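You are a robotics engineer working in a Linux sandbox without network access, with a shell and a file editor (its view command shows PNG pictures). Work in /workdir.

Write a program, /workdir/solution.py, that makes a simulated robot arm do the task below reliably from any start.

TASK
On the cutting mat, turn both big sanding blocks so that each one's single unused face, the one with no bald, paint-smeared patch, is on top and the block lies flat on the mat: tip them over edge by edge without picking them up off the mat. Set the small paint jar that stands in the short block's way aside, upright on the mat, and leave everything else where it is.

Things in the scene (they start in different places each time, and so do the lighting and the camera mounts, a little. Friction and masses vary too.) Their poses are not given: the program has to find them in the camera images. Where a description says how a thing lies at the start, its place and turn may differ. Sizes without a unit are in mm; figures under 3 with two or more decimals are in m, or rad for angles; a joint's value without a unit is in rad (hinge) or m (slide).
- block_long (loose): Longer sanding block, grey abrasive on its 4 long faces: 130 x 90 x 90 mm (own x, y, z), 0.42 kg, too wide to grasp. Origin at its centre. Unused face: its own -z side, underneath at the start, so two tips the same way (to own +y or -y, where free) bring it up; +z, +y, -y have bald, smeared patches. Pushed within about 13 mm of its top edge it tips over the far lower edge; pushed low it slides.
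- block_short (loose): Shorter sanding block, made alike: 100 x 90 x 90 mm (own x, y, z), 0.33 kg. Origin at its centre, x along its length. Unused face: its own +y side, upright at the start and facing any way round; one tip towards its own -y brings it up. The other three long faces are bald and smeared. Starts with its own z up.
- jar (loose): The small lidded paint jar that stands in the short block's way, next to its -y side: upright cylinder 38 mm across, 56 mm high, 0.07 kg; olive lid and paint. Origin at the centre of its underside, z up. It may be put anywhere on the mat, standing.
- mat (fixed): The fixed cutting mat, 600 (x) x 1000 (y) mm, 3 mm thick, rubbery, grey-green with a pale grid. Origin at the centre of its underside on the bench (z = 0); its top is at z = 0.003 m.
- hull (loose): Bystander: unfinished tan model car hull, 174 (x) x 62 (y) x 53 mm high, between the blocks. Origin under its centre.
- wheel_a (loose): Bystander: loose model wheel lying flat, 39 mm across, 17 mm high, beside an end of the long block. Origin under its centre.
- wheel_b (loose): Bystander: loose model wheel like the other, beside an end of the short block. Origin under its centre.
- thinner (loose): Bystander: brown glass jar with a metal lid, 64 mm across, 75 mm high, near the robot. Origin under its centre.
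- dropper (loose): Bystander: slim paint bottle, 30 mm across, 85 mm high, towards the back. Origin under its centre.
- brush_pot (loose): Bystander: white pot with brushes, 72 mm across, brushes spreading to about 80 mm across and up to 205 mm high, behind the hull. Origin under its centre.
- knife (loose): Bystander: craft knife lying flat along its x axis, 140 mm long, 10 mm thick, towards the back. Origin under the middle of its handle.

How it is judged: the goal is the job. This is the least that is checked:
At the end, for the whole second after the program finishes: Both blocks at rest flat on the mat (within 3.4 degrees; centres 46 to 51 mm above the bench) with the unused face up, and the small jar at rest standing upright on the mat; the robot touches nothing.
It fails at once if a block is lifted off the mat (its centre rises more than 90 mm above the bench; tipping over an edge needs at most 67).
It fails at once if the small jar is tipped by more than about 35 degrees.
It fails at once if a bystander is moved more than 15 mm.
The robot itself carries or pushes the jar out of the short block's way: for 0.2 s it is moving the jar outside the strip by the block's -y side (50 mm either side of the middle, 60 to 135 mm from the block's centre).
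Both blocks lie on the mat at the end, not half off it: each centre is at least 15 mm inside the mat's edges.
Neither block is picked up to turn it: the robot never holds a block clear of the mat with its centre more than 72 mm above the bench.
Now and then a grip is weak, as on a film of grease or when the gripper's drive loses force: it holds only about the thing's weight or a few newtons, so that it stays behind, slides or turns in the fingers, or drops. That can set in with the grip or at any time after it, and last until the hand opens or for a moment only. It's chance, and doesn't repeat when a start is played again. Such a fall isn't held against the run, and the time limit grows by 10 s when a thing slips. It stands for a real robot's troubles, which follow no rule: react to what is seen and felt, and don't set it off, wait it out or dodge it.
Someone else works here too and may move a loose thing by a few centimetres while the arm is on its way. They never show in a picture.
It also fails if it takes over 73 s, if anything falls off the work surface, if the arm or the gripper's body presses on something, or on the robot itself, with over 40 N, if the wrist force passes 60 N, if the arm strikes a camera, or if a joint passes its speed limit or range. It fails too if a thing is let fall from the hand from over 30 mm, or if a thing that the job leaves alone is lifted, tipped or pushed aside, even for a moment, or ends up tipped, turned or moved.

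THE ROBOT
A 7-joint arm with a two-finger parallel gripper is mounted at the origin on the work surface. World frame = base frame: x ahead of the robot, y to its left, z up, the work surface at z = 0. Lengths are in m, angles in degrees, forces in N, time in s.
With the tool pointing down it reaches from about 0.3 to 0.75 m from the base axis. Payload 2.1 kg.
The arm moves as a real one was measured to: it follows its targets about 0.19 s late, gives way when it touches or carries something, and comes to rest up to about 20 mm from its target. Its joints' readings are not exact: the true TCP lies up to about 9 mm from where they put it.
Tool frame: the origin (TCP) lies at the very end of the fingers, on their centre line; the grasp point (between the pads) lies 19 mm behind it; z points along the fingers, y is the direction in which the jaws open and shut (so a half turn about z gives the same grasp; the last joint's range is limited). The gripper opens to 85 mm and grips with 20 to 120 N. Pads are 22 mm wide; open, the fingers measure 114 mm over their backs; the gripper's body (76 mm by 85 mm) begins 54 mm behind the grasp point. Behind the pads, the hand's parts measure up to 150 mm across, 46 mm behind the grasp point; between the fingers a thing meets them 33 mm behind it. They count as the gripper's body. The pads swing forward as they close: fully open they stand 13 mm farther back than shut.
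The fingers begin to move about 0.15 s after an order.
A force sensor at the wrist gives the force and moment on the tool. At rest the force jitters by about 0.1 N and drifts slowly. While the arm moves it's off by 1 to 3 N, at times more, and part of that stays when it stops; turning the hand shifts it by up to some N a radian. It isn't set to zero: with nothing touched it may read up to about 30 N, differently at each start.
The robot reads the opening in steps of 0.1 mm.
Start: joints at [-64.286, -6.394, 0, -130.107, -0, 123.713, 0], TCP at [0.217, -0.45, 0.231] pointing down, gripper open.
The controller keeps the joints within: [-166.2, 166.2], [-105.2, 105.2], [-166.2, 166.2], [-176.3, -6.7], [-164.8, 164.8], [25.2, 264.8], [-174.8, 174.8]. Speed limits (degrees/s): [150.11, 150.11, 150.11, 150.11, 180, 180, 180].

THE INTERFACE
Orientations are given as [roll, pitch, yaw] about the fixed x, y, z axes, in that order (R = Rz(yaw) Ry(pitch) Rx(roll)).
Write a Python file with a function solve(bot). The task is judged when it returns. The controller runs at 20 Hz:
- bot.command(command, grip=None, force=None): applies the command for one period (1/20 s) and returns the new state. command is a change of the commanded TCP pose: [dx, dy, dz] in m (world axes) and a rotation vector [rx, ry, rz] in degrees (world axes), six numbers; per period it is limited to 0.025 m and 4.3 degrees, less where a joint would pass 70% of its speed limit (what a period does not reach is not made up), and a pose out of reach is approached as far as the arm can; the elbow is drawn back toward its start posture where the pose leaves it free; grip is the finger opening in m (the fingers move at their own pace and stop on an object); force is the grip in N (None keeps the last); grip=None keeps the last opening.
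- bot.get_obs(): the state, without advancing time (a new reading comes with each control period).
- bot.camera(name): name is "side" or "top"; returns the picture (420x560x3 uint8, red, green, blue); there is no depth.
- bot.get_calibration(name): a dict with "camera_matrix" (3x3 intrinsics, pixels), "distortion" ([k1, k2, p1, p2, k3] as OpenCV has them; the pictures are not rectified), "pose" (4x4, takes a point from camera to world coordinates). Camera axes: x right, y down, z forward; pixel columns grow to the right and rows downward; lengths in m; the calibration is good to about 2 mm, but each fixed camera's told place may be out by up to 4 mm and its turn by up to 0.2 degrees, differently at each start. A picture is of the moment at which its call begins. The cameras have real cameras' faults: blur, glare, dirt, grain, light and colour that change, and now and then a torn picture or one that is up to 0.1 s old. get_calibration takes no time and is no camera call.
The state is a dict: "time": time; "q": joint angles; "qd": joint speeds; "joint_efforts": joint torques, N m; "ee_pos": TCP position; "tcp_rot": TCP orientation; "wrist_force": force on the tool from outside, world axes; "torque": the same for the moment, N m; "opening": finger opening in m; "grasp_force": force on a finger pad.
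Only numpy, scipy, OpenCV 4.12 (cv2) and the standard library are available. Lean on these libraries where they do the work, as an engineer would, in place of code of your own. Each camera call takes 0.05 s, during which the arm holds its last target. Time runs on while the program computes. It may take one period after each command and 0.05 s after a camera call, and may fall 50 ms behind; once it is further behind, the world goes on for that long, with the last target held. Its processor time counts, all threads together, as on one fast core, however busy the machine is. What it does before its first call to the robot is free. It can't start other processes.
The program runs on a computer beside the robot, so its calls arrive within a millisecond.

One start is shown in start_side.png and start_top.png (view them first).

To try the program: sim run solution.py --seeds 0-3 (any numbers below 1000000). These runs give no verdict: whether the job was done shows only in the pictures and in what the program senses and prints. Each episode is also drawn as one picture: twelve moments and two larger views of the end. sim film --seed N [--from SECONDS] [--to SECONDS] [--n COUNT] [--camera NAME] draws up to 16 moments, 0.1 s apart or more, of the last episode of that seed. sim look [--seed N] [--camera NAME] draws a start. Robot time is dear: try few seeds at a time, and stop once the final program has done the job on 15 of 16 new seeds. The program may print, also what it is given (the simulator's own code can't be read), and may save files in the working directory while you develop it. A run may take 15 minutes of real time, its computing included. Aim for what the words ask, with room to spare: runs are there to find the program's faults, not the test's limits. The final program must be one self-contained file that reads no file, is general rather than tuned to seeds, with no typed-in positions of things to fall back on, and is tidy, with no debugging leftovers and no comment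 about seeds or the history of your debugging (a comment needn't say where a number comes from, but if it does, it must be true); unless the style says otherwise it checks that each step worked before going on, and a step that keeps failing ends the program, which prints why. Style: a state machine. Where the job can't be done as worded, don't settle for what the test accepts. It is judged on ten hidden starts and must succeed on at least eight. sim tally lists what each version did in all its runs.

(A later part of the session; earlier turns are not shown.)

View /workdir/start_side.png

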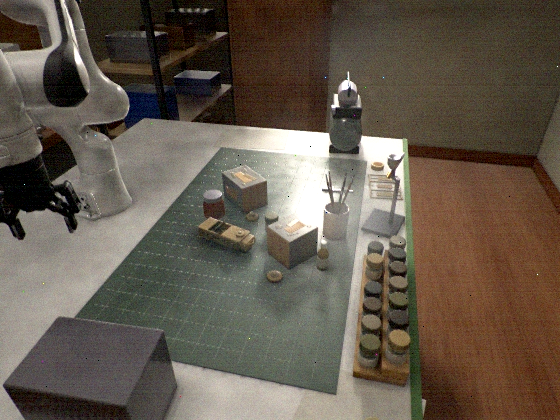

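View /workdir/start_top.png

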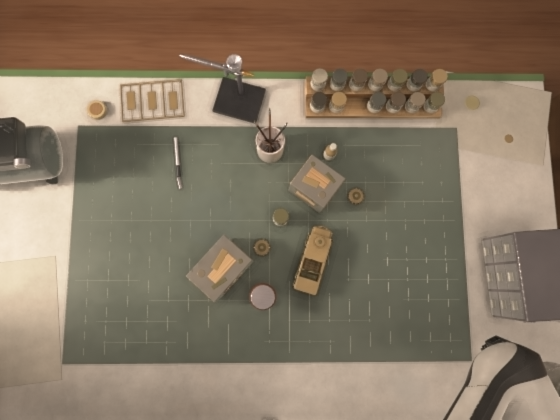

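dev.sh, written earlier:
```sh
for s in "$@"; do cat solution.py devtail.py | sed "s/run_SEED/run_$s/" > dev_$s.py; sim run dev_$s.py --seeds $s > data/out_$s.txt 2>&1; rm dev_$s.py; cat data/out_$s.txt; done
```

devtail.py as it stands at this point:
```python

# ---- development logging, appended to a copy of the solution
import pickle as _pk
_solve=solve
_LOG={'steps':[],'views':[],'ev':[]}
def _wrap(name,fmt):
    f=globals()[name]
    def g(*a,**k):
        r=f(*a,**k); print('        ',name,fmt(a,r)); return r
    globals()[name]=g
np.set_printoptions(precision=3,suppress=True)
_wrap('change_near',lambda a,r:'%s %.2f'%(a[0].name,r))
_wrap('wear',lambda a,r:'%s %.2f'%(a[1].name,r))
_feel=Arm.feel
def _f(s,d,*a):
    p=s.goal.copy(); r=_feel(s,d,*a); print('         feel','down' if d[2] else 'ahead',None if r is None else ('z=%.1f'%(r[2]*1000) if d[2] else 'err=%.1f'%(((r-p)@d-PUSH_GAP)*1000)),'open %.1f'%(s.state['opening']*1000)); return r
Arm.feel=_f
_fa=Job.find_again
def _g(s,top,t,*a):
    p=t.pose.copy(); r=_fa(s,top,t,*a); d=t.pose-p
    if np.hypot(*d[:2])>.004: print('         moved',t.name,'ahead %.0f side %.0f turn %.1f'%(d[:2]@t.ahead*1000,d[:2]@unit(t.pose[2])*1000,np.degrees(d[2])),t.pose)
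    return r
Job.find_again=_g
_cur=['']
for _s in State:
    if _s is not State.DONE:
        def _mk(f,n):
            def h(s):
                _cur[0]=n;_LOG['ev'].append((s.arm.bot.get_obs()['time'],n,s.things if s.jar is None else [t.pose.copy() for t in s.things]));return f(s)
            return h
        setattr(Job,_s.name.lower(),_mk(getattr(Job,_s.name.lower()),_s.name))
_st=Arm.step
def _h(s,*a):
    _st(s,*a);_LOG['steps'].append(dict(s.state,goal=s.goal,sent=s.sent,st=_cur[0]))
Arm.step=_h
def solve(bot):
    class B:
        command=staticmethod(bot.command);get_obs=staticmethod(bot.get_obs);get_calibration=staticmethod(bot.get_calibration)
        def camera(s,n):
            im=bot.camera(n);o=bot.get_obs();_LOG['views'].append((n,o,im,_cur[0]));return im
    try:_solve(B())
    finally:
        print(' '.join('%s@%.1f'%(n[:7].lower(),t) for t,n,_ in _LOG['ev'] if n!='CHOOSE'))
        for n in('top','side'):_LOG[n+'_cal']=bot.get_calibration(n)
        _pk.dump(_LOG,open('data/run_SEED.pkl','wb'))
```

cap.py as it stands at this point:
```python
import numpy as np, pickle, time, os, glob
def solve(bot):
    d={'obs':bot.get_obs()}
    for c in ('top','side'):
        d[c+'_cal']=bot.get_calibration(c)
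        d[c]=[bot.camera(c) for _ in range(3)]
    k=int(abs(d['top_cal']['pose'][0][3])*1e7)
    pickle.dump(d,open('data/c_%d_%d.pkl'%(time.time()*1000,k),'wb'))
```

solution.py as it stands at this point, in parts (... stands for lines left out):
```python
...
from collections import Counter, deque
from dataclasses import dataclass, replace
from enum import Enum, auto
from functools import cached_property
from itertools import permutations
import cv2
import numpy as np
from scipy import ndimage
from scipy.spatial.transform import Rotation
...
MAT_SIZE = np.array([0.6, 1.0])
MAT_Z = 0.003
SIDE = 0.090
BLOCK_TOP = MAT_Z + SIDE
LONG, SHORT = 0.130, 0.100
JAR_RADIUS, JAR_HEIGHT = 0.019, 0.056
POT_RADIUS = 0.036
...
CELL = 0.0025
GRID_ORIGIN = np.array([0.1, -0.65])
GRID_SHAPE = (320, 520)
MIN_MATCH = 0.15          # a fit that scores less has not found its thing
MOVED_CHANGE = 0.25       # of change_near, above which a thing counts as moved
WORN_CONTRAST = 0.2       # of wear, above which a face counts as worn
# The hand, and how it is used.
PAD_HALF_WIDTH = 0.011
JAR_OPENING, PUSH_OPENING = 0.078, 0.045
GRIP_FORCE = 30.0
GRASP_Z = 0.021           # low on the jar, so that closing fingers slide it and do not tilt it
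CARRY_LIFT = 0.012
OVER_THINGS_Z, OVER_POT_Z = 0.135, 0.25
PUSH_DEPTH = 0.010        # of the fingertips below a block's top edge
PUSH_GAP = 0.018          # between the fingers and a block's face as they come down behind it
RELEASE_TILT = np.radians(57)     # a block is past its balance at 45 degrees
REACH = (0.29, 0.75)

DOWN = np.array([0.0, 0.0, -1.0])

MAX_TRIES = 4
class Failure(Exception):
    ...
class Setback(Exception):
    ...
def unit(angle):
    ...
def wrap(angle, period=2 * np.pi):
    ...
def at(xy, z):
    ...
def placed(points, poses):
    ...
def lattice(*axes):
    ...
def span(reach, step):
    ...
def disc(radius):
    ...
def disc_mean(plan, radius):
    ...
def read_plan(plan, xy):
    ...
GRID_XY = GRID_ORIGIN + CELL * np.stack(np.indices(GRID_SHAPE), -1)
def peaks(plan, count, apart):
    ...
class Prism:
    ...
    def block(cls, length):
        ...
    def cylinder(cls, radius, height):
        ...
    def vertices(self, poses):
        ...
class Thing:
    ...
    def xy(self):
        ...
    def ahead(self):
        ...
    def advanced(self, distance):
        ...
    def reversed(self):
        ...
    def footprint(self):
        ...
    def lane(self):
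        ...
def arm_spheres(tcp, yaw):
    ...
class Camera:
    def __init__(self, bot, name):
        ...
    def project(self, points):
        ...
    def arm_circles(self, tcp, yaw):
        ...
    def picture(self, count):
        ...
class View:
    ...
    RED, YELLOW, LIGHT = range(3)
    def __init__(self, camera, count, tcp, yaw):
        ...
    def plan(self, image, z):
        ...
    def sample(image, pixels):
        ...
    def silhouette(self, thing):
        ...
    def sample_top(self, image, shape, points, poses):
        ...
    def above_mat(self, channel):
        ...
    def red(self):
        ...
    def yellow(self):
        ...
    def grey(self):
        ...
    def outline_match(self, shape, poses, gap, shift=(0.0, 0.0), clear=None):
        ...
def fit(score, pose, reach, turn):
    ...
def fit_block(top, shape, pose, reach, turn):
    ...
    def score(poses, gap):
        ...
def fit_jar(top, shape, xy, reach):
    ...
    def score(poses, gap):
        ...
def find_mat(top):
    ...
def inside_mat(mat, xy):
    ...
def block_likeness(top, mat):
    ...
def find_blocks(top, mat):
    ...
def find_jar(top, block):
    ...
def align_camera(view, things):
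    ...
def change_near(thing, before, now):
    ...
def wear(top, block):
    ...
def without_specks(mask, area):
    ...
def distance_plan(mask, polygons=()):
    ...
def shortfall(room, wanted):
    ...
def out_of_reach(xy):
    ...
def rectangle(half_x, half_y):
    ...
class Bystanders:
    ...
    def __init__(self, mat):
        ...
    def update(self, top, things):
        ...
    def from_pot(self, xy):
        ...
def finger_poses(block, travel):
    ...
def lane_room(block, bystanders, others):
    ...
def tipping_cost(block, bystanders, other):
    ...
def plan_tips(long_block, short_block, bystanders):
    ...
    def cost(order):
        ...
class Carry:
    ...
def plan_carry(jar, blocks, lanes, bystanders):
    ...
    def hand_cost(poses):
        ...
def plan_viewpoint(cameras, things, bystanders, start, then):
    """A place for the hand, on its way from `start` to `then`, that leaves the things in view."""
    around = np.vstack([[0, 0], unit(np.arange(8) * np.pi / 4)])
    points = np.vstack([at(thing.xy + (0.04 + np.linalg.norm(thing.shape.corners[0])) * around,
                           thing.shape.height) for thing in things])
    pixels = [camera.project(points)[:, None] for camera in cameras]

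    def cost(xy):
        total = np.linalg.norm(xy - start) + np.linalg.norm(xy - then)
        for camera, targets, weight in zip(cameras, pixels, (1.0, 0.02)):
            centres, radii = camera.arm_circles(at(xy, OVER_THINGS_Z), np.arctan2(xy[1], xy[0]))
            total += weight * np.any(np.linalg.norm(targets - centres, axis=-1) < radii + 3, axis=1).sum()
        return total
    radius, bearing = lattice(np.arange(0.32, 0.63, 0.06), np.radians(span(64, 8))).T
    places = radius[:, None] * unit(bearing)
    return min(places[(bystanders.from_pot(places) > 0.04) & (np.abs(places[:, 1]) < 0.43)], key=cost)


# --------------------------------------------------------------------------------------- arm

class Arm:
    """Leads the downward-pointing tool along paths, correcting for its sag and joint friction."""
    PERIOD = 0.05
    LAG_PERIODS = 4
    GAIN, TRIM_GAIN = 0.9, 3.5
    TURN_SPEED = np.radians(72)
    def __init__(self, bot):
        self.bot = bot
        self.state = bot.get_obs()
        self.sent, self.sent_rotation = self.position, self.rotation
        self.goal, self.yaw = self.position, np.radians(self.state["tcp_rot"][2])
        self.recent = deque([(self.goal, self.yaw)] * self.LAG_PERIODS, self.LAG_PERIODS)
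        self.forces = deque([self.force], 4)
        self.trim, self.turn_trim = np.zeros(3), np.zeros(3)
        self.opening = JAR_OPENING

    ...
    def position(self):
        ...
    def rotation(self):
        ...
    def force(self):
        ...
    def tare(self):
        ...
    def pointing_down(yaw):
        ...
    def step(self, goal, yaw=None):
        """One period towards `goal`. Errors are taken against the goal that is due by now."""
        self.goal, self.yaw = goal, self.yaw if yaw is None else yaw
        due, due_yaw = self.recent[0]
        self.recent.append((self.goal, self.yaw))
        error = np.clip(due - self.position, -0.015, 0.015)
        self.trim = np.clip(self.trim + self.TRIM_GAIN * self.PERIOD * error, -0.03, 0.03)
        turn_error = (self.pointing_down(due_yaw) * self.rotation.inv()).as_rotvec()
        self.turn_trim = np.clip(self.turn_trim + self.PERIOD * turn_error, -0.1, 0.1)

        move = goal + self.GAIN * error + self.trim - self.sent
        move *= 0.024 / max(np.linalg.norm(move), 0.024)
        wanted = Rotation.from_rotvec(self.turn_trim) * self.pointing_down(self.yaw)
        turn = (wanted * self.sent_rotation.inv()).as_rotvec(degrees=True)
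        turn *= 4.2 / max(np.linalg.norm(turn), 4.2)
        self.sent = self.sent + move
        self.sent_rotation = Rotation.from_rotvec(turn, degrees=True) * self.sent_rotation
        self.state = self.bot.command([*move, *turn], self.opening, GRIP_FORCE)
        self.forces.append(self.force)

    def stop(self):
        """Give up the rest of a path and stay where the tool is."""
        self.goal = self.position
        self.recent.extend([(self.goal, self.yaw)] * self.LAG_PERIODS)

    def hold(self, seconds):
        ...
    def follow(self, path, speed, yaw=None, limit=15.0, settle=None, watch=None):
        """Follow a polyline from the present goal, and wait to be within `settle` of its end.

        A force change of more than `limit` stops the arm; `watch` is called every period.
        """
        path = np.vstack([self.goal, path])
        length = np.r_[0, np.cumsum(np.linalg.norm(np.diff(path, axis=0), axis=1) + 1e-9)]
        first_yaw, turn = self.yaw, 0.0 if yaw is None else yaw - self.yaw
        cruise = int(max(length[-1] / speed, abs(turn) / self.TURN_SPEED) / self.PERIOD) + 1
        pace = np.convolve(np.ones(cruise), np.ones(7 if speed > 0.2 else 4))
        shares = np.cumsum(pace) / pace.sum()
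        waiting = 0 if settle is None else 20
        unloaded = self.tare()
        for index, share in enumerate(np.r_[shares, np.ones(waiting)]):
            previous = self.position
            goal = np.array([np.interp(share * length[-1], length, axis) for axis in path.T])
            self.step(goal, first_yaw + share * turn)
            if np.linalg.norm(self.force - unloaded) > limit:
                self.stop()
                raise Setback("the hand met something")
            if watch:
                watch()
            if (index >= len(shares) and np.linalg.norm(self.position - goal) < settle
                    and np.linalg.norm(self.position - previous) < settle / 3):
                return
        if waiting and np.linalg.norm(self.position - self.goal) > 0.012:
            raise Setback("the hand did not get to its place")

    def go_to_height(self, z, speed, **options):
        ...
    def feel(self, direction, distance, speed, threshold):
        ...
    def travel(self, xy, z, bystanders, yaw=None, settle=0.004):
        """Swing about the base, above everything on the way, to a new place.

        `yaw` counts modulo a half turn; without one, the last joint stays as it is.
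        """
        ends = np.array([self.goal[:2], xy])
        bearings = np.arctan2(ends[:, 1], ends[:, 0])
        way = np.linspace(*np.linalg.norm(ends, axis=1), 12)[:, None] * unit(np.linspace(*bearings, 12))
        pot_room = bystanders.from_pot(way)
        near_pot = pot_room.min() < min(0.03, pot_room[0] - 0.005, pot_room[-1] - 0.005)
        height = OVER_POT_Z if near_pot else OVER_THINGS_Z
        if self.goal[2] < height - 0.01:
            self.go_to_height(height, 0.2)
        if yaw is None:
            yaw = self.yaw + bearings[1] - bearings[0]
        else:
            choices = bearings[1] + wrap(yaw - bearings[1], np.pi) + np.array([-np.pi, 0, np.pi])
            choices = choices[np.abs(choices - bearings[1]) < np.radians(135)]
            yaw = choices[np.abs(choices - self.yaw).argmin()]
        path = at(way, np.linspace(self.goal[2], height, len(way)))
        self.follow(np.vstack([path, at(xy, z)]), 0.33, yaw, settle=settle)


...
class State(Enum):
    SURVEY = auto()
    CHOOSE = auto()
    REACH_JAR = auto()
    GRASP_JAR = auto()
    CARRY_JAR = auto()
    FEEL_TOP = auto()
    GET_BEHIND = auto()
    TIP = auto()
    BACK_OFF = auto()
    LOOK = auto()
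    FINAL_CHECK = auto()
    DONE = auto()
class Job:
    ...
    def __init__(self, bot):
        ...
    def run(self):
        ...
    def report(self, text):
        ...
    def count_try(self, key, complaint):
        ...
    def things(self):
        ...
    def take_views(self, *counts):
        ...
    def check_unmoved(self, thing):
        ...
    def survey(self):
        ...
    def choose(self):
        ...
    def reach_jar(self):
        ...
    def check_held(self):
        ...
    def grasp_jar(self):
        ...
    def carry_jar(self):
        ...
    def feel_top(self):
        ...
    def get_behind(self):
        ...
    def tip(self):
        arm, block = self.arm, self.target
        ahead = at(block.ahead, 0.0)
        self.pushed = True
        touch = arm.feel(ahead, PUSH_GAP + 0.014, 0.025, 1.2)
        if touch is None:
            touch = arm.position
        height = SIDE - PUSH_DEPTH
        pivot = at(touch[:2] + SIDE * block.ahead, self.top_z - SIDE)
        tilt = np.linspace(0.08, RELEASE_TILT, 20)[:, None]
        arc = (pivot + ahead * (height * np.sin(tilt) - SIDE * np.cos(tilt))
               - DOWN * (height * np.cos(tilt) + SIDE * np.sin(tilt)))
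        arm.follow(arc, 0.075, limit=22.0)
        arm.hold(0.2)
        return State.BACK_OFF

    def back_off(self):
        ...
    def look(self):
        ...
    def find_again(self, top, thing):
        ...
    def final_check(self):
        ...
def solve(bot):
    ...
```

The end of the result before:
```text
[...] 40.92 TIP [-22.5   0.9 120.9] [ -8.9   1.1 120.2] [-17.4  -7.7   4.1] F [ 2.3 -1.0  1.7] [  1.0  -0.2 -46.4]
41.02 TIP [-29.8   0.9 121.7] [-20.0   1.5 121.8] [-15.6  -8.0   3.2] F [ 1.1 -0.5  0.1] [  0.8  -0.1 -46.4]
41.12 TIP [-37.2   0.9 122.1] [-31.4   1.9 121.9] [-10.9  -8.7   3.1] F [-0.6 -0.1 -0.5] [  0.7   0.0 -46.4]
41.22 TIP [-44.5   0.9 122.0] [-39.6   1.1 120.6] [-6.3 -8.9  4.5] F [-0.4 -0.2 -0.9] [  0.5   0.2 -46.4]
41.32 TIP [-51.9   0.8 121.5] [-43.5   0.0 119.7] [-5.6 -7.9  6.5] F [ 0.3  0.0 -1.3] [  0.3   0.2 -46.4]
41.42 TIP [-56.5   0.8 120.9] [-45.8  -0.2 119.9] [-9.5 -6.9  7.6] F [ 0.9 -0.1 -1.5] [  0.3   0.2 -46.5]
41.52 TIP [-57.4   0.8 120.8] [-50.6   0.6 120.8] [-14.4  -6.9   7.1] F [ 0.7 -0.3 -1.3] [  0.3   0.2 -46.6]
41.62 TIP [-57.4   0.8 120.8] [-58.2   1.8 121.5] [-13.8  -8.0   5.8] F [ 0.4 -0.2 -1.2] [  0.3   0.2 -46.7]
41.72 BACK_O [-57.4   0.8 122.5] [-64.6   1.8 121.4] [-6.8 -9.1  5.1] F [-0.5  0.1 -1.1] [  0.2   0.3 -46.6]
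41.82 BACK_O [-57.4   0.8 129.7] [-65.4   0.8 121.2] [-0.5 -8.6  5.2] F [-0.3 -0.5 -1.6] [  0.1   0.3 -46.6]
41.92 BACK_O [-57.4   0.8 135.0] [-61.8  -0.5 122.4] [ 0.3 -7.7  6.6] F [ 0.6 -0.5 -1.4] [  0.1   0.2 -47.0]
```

```bash
cd /workdir; cat > tune.py <<'E'
import numpy as np
from scipy.optimize import minimize
PL=np.array([[6.7,.63,.045,.004,.001],[9.1,.5,.08,.001,-.002],[7.8,.5,.08,.004,-.004],[9,.65,.06,.003,0],[6.3,.5,.08,.003,.003],[10,.5,.09,.002,0]])
def prof(d,v,ramp):
    p=np.convolve(np.convolve(np.ones(int(abs(d)/v/.05)+1),np.ones(ramp)),np.ones(3));return d*p/p.sum()
segs=[(.3,.33,7,12),(-.03,.1,4,10),(-.02,.028,1,0),(.018,.1,4,4),(.06,.15,4,10),(-.025,.05,4,10),(.02,.025,1,0),(.1,.075,4,8),(-.2,.33,7,12)]
r=np.cumsum(np.concatenate([np.r_[prof(d,v,k),np.zeros(h)] for d,v,k,h in segs]))
def run(p,lag):
    a,b,ff,kp,ki,kd=p;w,z,d,f,bi=PL.T;n=len(PL);x=np.zeros(n);v=x.copy();I=x.copy();ep=x.copy();U=np.zeros((len(r)*5+20,n));X=[];dl=np.rint(d/.01).astype(int);s=0
    rr=np.r_[np.zeros(6),r]
    for k in range(len(r)):
        R=rr[k+6];vel=(R-rr[k+5])/.05;acc=(R-2*rr[k+5]+rr[k+4])/.0025
        e=np.clip(rr[k+6-lag]-x,-.015,.015);I+=ki*.05*e
        if abs(vel)>.003:s=np.sign(vel)
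        u=R+a*vel+b*acc+ff*s*.001+kp*e+I+kd*(e-ep)/.05;ep=e
        U[20+k*5:25+k*5]=u
        for j in range(5):
            ui=U[20+k*5+j-dl,np.arange(n)];v2=v+.01*(w*w*(ui+bi-x)-2*z*w*v);fr=.01*w*w*f
            v=np.where(abs(v2)<fr,0,v2-fr*np.sign(v2));x=x+.01*v
        X.append(x-rr[k+7-lag])
    return np.array(X)
wt=1/(1+(np.convolve(np.abs(np.diff(np.r_[0,r]))/.05,np.ones(5)/5)[:len(r)]/.1)**2)
def cost(p,lag): return 1000*np.sqrt(np.mean(wt[:,None]*run(p,lag)**2))
print('old',cost([0,0,0,.9,3.5,0],4))
for lag in(2,3,4):
    o=minimize(cost,[.05*(4-lag)+.005,.005,2,.3,2,.04],args=(lag,),method='Nelder-Mead',options=dict(maxfev=500));print(lag,o.x.round(4),o.fun,np.abs(run(o.x,lag)).max())
E
python3 tune.py
```

```text
old 4.588294953984513
2 [0.1275 0.0163 1.9131 0.9472 0.6073 0.1025] 1.5863407182547982 0.010946023210994804
3 [0.0948 0.0099 1.4573 1.124  0.6062 0.1199] 1.2691087408989041 0.008279809908156244
4 [0.0136 0.0042 0.8463 1.2675 0.2414 0.087 ] 1.9286702720267945 0.01624237326774336
```

```bash
cd /workdir; sed -i '/^print(.old/,$d' tune.py; cat >> tune.py <<'E'
for p in ([.095,.01,1.5,1.1,.6,.12],[.09,.01,2,.7,1.5,.08],[.085,.009,2,.6,1.5,.07],[.09,.01,2,.8,2,.09],[.08,.009,2.5,.4,1.5,.05]):
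    P0=PL.copy();c=cost(p,3);PL[:,2]+=.03;c2=cost(p,3);PL[:]=P0;print(p,c,c2)
E
python3 tune.py; sim film --seed 1 --from 42 --to 45 --n 16 --camera side
```

```text
[0.095, 0.01, 1.5, 1.1, 0.6, 0.12] 1.2755761961159624 6.61768890989505
[0.09, 0.01, 2, 0.7, 1.5, 0.08] 1.5668804071601568 2.394587055714836
[0.085, 0.009, 2, 0.6, 1.5, 0.07] 1.7368078530361246 2.765718112814736
[0.09, 0.01, 2, 0.8, 2, 0.09] 1.519754794500751 2.3963189652856176
[0.08, 0.009, 2.5, 0.4, 1.5, 0.05] 2.0662468273992096 3.326947021110961
picture: /workdir/pics/part_0_1.png
```

View /workdir/pics/part_0_1.png

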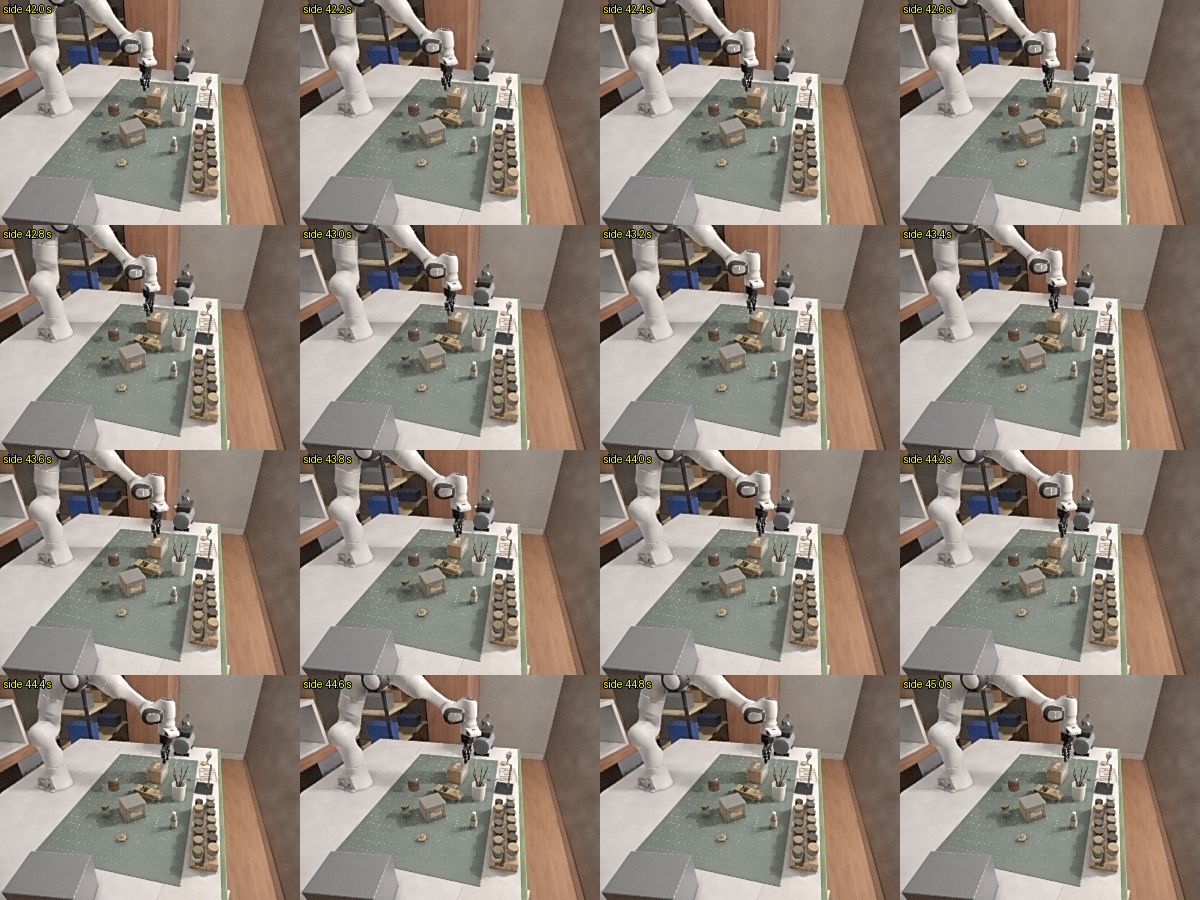

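```bash
cd /workdir; python3 - <<'E'
s=open('solution.py').read()
def rep(a,b):
    global s
    assert s.count(a)==1,(a,s.count(a)); s=s.replace(a,b)
rep('''    GAIN, TRIM_GAIN = 0.9, 3.5
''','''    SPEED_LEAD, ACCELERATION_LEAD, FRICTION_LEAD = 0.09, 0.01, 0.002
    GAIN, TRIM_GAIN, DAMPING = 0.7, 1.6, 0.08
''')
rep("LAG_PERIODS = 4","LAG_PERIODS = 3")
rep('''        self.trim, self.turn_trim = np.zeros(3), np.zeros(3)
''','''        self.error, self.trim, self.turn_trim, self.heading = np.zeros((4, 3))
''')
rep('''        self.recent.append((self.goal, self.yaw))
        error = np.clip(due - self.position, -0.015, 0.015)
''','''        last, before_last = self.recent[-1][0], self.recent[-2][0]
        self.recent.append((self.goal, self.yaw))
        velocity = (goal - last) / self.PERIOD
        acceleration = (goal - 2 * last + before_last) / self.PERIOD ** 2
        self.heading = np.where(np.abs(velocity) > 0.003, np.sign(velocity), self.heading)
        lead = (self.SPEED_LEAD * velocity + self.ACCELERATION_LEAD * acceleration
                + self.FRICTION_LEAD * self.heading)

        error = np.clip(due - self.position, -0.015, 0.015)
        correction = self.GAIN * error + self.DAMPING * (error - self.error) / self.PERIOD
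        self.error = error
''')
rep("goal + self.GAIN * error + self.trim - self.sent","goal + lead + correction + self.trim - self.sent")
rep('''        self.goal = self.position
        self.recent.extend''','''        self.goal, self.error = self.position, np.zeros(3)
        self.recent.extend''')
rep('''        pace = np.convolve(np.ones(cruise), np.ones(7 if speed > 0.2 else 4))
''','''        pace = np.convolve(np.convolve(np.ones(cruise), np.ones(7 if speed > 0.2 else 3)), np.ones(3))
''')
rep('''        path = at(way, np.linspace(self.goal[2], height, len(way)))
        self.follow(np.vstack([path, at(xy, z)]), 0.33, yaw, settle=settle)
''','''        path = np.vstack([at(way, np.linspace(self.goal[2], height, len(way))), at(xy, z)])
        self.follow(path, 0.33, yaw, settle=settle)
''')
rep('''        unloaded = self.tare()
        for index, share in enumerate(np.r_[shares, np.ones(waiting)]):
            previous = self.position
            goal = np.array([np.interp(share * length[-1], length, axis) for axis in path.T])
''','''        unloaded = self.tare()
        goals = np.transpose([np.interp(shares * length[-1], length, axis) for axis in path.T])
        goals[:-1] = ndimage.gaussian_filter1d(goals, 1.0, axis=0, mode="nearest")[:-1]
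        for index in range(len(goals) + waiting):
            previous = self.position
            goal, share = goals[min(index, len(goals) - 1)], shares[min(index, len(goals) - 1)]
''')
rep('''        height = SIDE - PUSH_DEPTH
        pivot = at(touch[:2] + SIDE * block.ahead, self.top_z - SIDE)
        tilt = np.linspace(0.08, RELEASE_TILT, 20)[:, None]
''','''        # The fingertips are led a little inside the face's own arc, to keep them below its edge.
        height = SIDE - PUSH_DEPTH - 0.004
        pivot = at(touch[:2] + (SIDE + 0.002) * block.ahead, self.top_z - SIDE)
        tilt = np.linspace(0.08, RELEASE_TILT, 20)[:, None]
''')
rep("PUSH_DEPTH = 0.010","PUSH_DEPTH = 0.011")
open('solution.py','w').write(s)
s=open('devtail.py').read()
s=s.replace("st=_cur[0]))","st=_cur[0]))\n    if s.state['time']>71.5 and not _LOG.get('d'): _LOG['d']=1;_pk.dump(_LOG,open('data/run_SEED.pkl','wb'))")
open('devtail.py','w').write(s)
E
bash dev.sh 1 & (sed -i 's/range(3)/range(5)/' cap.py; for s in $(seq 20 59); do sed "s#'data/c_%d_%d.pkl'%(time.time()\*1000,k)#'data/s$s.pkl'#" cap.py > cap_.py; sim run cap_.py --seeds $s >/dev/null; done); wait; python3 off.py 20; cp pics/m0.png pics/m1.png; python3 off.py 40
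```

View /workdir/pics/m1.png

View /workdir/pics/m0.png

```text
seed 1: ran (45.59 s, 0.69 s of it while the program computed)
  peaks (forces smoothed over 0.04 s; joint_speed as a share of its limit): {'wrist_N': 9.68, 'joint_speed': 0.36}
  printed:
             change_near jar 0.13
             feel down z=20.1 open 36.7
             feel down z=92.2 open 45.0
             change_near short block 0.09
             feel ahead err=-8.6 open 45.0
     24.0 s  the short block went over
             moved short block ahead 93 side 2 turn 0.7 [ 0.521 -0.169  0.744]
             feel down z=91.9 open 45.0
             change_near long block 0.10
             feel ahead err=-7.0 open 45.0
     34.3 s  the long block went over
             moved long block ahead 88 side -1 turn 0.0 [0.473 0.207 1.475]
             feel down z=91.7 open 45.0
             change_near long block 0.06
             feel ahead err=-6.9 open 45.0
     44.1 s  the long block went over
             moved long block ahead 88 side -1 turn 0.0 [0.385 0.215 1.475]
             wear long block 0.00
             wear short block 0.00
     44.2 s  both unused faces are up and the jar stands aside
    survey@0.0 reach_j@0.9 grasp_j@5.7 carry_j@6.9 back_of@10.2 look@11.7 feel_to@13.2 get_beh@16.5 tip@19.3 back_of@21.8 look@22.2 feel_to@24.0 get_beh@27.2 tip@29.9 back_of@32.4 look@32.8 feel_to@34.4 get_beh@37.0 tip@39.7 back_of@42.3 look@42.6 final_c@44.2
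seed 1 drawn, picture: /workdir/pics/film_25_1.png
1 run
20 0.96 0.16 ['s', 'l'] cost L 9.14 rev 19.99 S 3.54 room [-0.017  0.046] wear 0.75 0.67 jar 0.43
21 0.93 0.17 ['s', 'l'] cost L 0.34 rev 0.69 S 0.00 room [-0.002  0.083] wear 0.58 0.67 jar 0.48
22 0.91 0.15 ['s', 'l'] cost L 0.00 rev 22.24 S 0.00 room [0.055 0.048] wear 0.59 0.58 jar 0.42
23 0.95 0.17 ['s', 'l'] cost L 0.00 rev 1.86 S 0.00 room [0.029 0.071] wear 0.59 0.68 jar 0.48
24 0.94 0.17 ['s', 'l'] cost L 0.02 rev 30.06 S 0.00 room [0.01  0.046] wear 0.80 0.64 jar 0.49
25 0.91 0.17 ['s', 'l'] cost L 0.00 rev 5.47 S 0.21 room [0.063 0.017] wear 0.55 0.59 jar 0.44
26 0.63 0.11 ['s', 'l'] cost L 0.00 rev 0.00 S 0.00 room [0.058 0.04 ] wear 0.61 0.75 jar 0.52
27 0.61 0.14 ['s', 'l'] cost L 0.36 rev 24.82 S 0.00 room [0.031 0.07 ] wear 0.71 0.72 jar 0.37
28 0.70 0.10 ['s', 'l'] cost L 0.00 rev 20.58 S 0.00 room [0.064 0.063] wear 0.62 0.67 jar 0.43
29 0.60 0.11 ['s', 'l'] cost L 0.00 rev 0.00 S 0.00 room [0.02  0.036] wear 0.60 0.65 jar 0.49
30 0.71 0.11 ['s', 'l'] cost L 0.00 rev 9.20 S 0.00 room [0.037 0.016] wear 0.72 0.74 jar 0.50
31 0.64 0.13 ['s', 'l'] cost L 0.00 rev 1.51 S 0.00 room [0.04  0.033] wear 0.64 0.68 jar 0.44
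32 0.58 0.11 ['s', 'l'] cost L 0.27 rev 17.10 S 0.04 room [0.033 0.031] wear 0.61 0.64 jar 0.45
33 0.69 0.15 ['s', 'l'] cost L 0.00 rev 0.00 S 0.00 room [0.027 0.051] wear 0.78 0.65 jar 0.45
34 0.82 0.16 ['s', 'l'] cost L 0.00 rev 68.27 S 0.04 room [0.068 0.032] wear 0.62 0.61 jar 0.50
35 0.64 0.11 ['s', 'l'] cost L 0.00 rev 0.07 S 0.00 room [0.072 0.021] wear 0.61 0.62 jar 0.43
36 0.70 0.10 ['s', 'l'] cost L 0.00 rev 28.90 S 0.00 room [0.033 0.048] wear 0.55 0.68 jar 0.47
37 0.93 0.17 ['s', 'l'] cost L 3.44 rev 28.03 S 0.00 room [0.038 0.025] wear 0.60 0.58 jar 0.45
38 0.91 0.16 ['s', 'l'] cost L 0.00 rev 11.07 S 0.00 room [0.029 0.032] wear 0.66 0.75 jar 0.51
39 0.96 0.17 ['s', 'l'] cost L 0.00 rev 4.56 S 0.00 room [0.058 0.074] wear 0.77 0.59 jar 0.49
40 0.99 0.17 ['s', 'l'] cost L 1.60 rev 48.96 S 0.00 room [0.009 0.04 ] wear 0.68 0.66 jar 0.47
41 0.75 0.12 ['s', 'l'] cost L 0.00 rev 0.58 S 0.00 room [0.032 0.038] wear 0.54 0.66 jar 0.45
42 0.90 0.16 ['s', 'l'] cost L 0.00 rev 99.96 S 0.00 room [0.034 0.067] wear 0.77 0.85 jar 0.47
43 0.89 0.16 ['s', 'l'] cost L 0.37 rev 3.45 S 0.00 room [0.044 0.073] wear 0.53 0.69 jar 0.47
44 0.93 0.17 ['s', 'l'] cost L 0.00 rev 4.32 S 0.00 room [0.012 0.064] wear 0.56 0.66 jar 0.30
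45 0.62 0.12 ['s', 'l'] cost L 0.00 rev 5.11 S 1.44 room [0.069 0.06 ] wear 0.68 0.75 jar 0.29
46 0.67 0.16 ['s', 'l'] cost L 0.00 rev 0.03 S 0.00 room [0.033 0.046] wear 0.73 0.79 jar 0.45
47 0.65 0.11 ['s', 'l'] cost L 0.00 rev 114.19 S 0.00 room [0.047 0.075] wear 0.81 0.86 jar 0.55
48 0.98 0.17 ['s', 'l'] cost L 0.00 rev 90.64 S 0.00 room [0.058 0.062] wear 0.55 0.56 jar 0.45
49 0.70 0.13 ['s', 'l'] cost L 0.74 rev 2.87 S 0.00 room [0.02  0.075] wear 0.71 0.73 jar 0.51
Traceback (most recent call last):
  File "/workdir/off.py", line 27, in <module>
    j.survey();t1=time.time();j.choose();t2=time.time()
    ~~~~~~~~^^
  File "/workdir/solution.py", line 819, in survey
    self.jar = find_jar(top, self.short)
               ~~~~~~~~^^^^^^^^^^^^^^^^^
  File "/workdir/solution.py", line 407, in find_jar
    raise Setback("cannot make out the jar beside the short block")
solution.Setback: cannot make out the jar beside the short block
```

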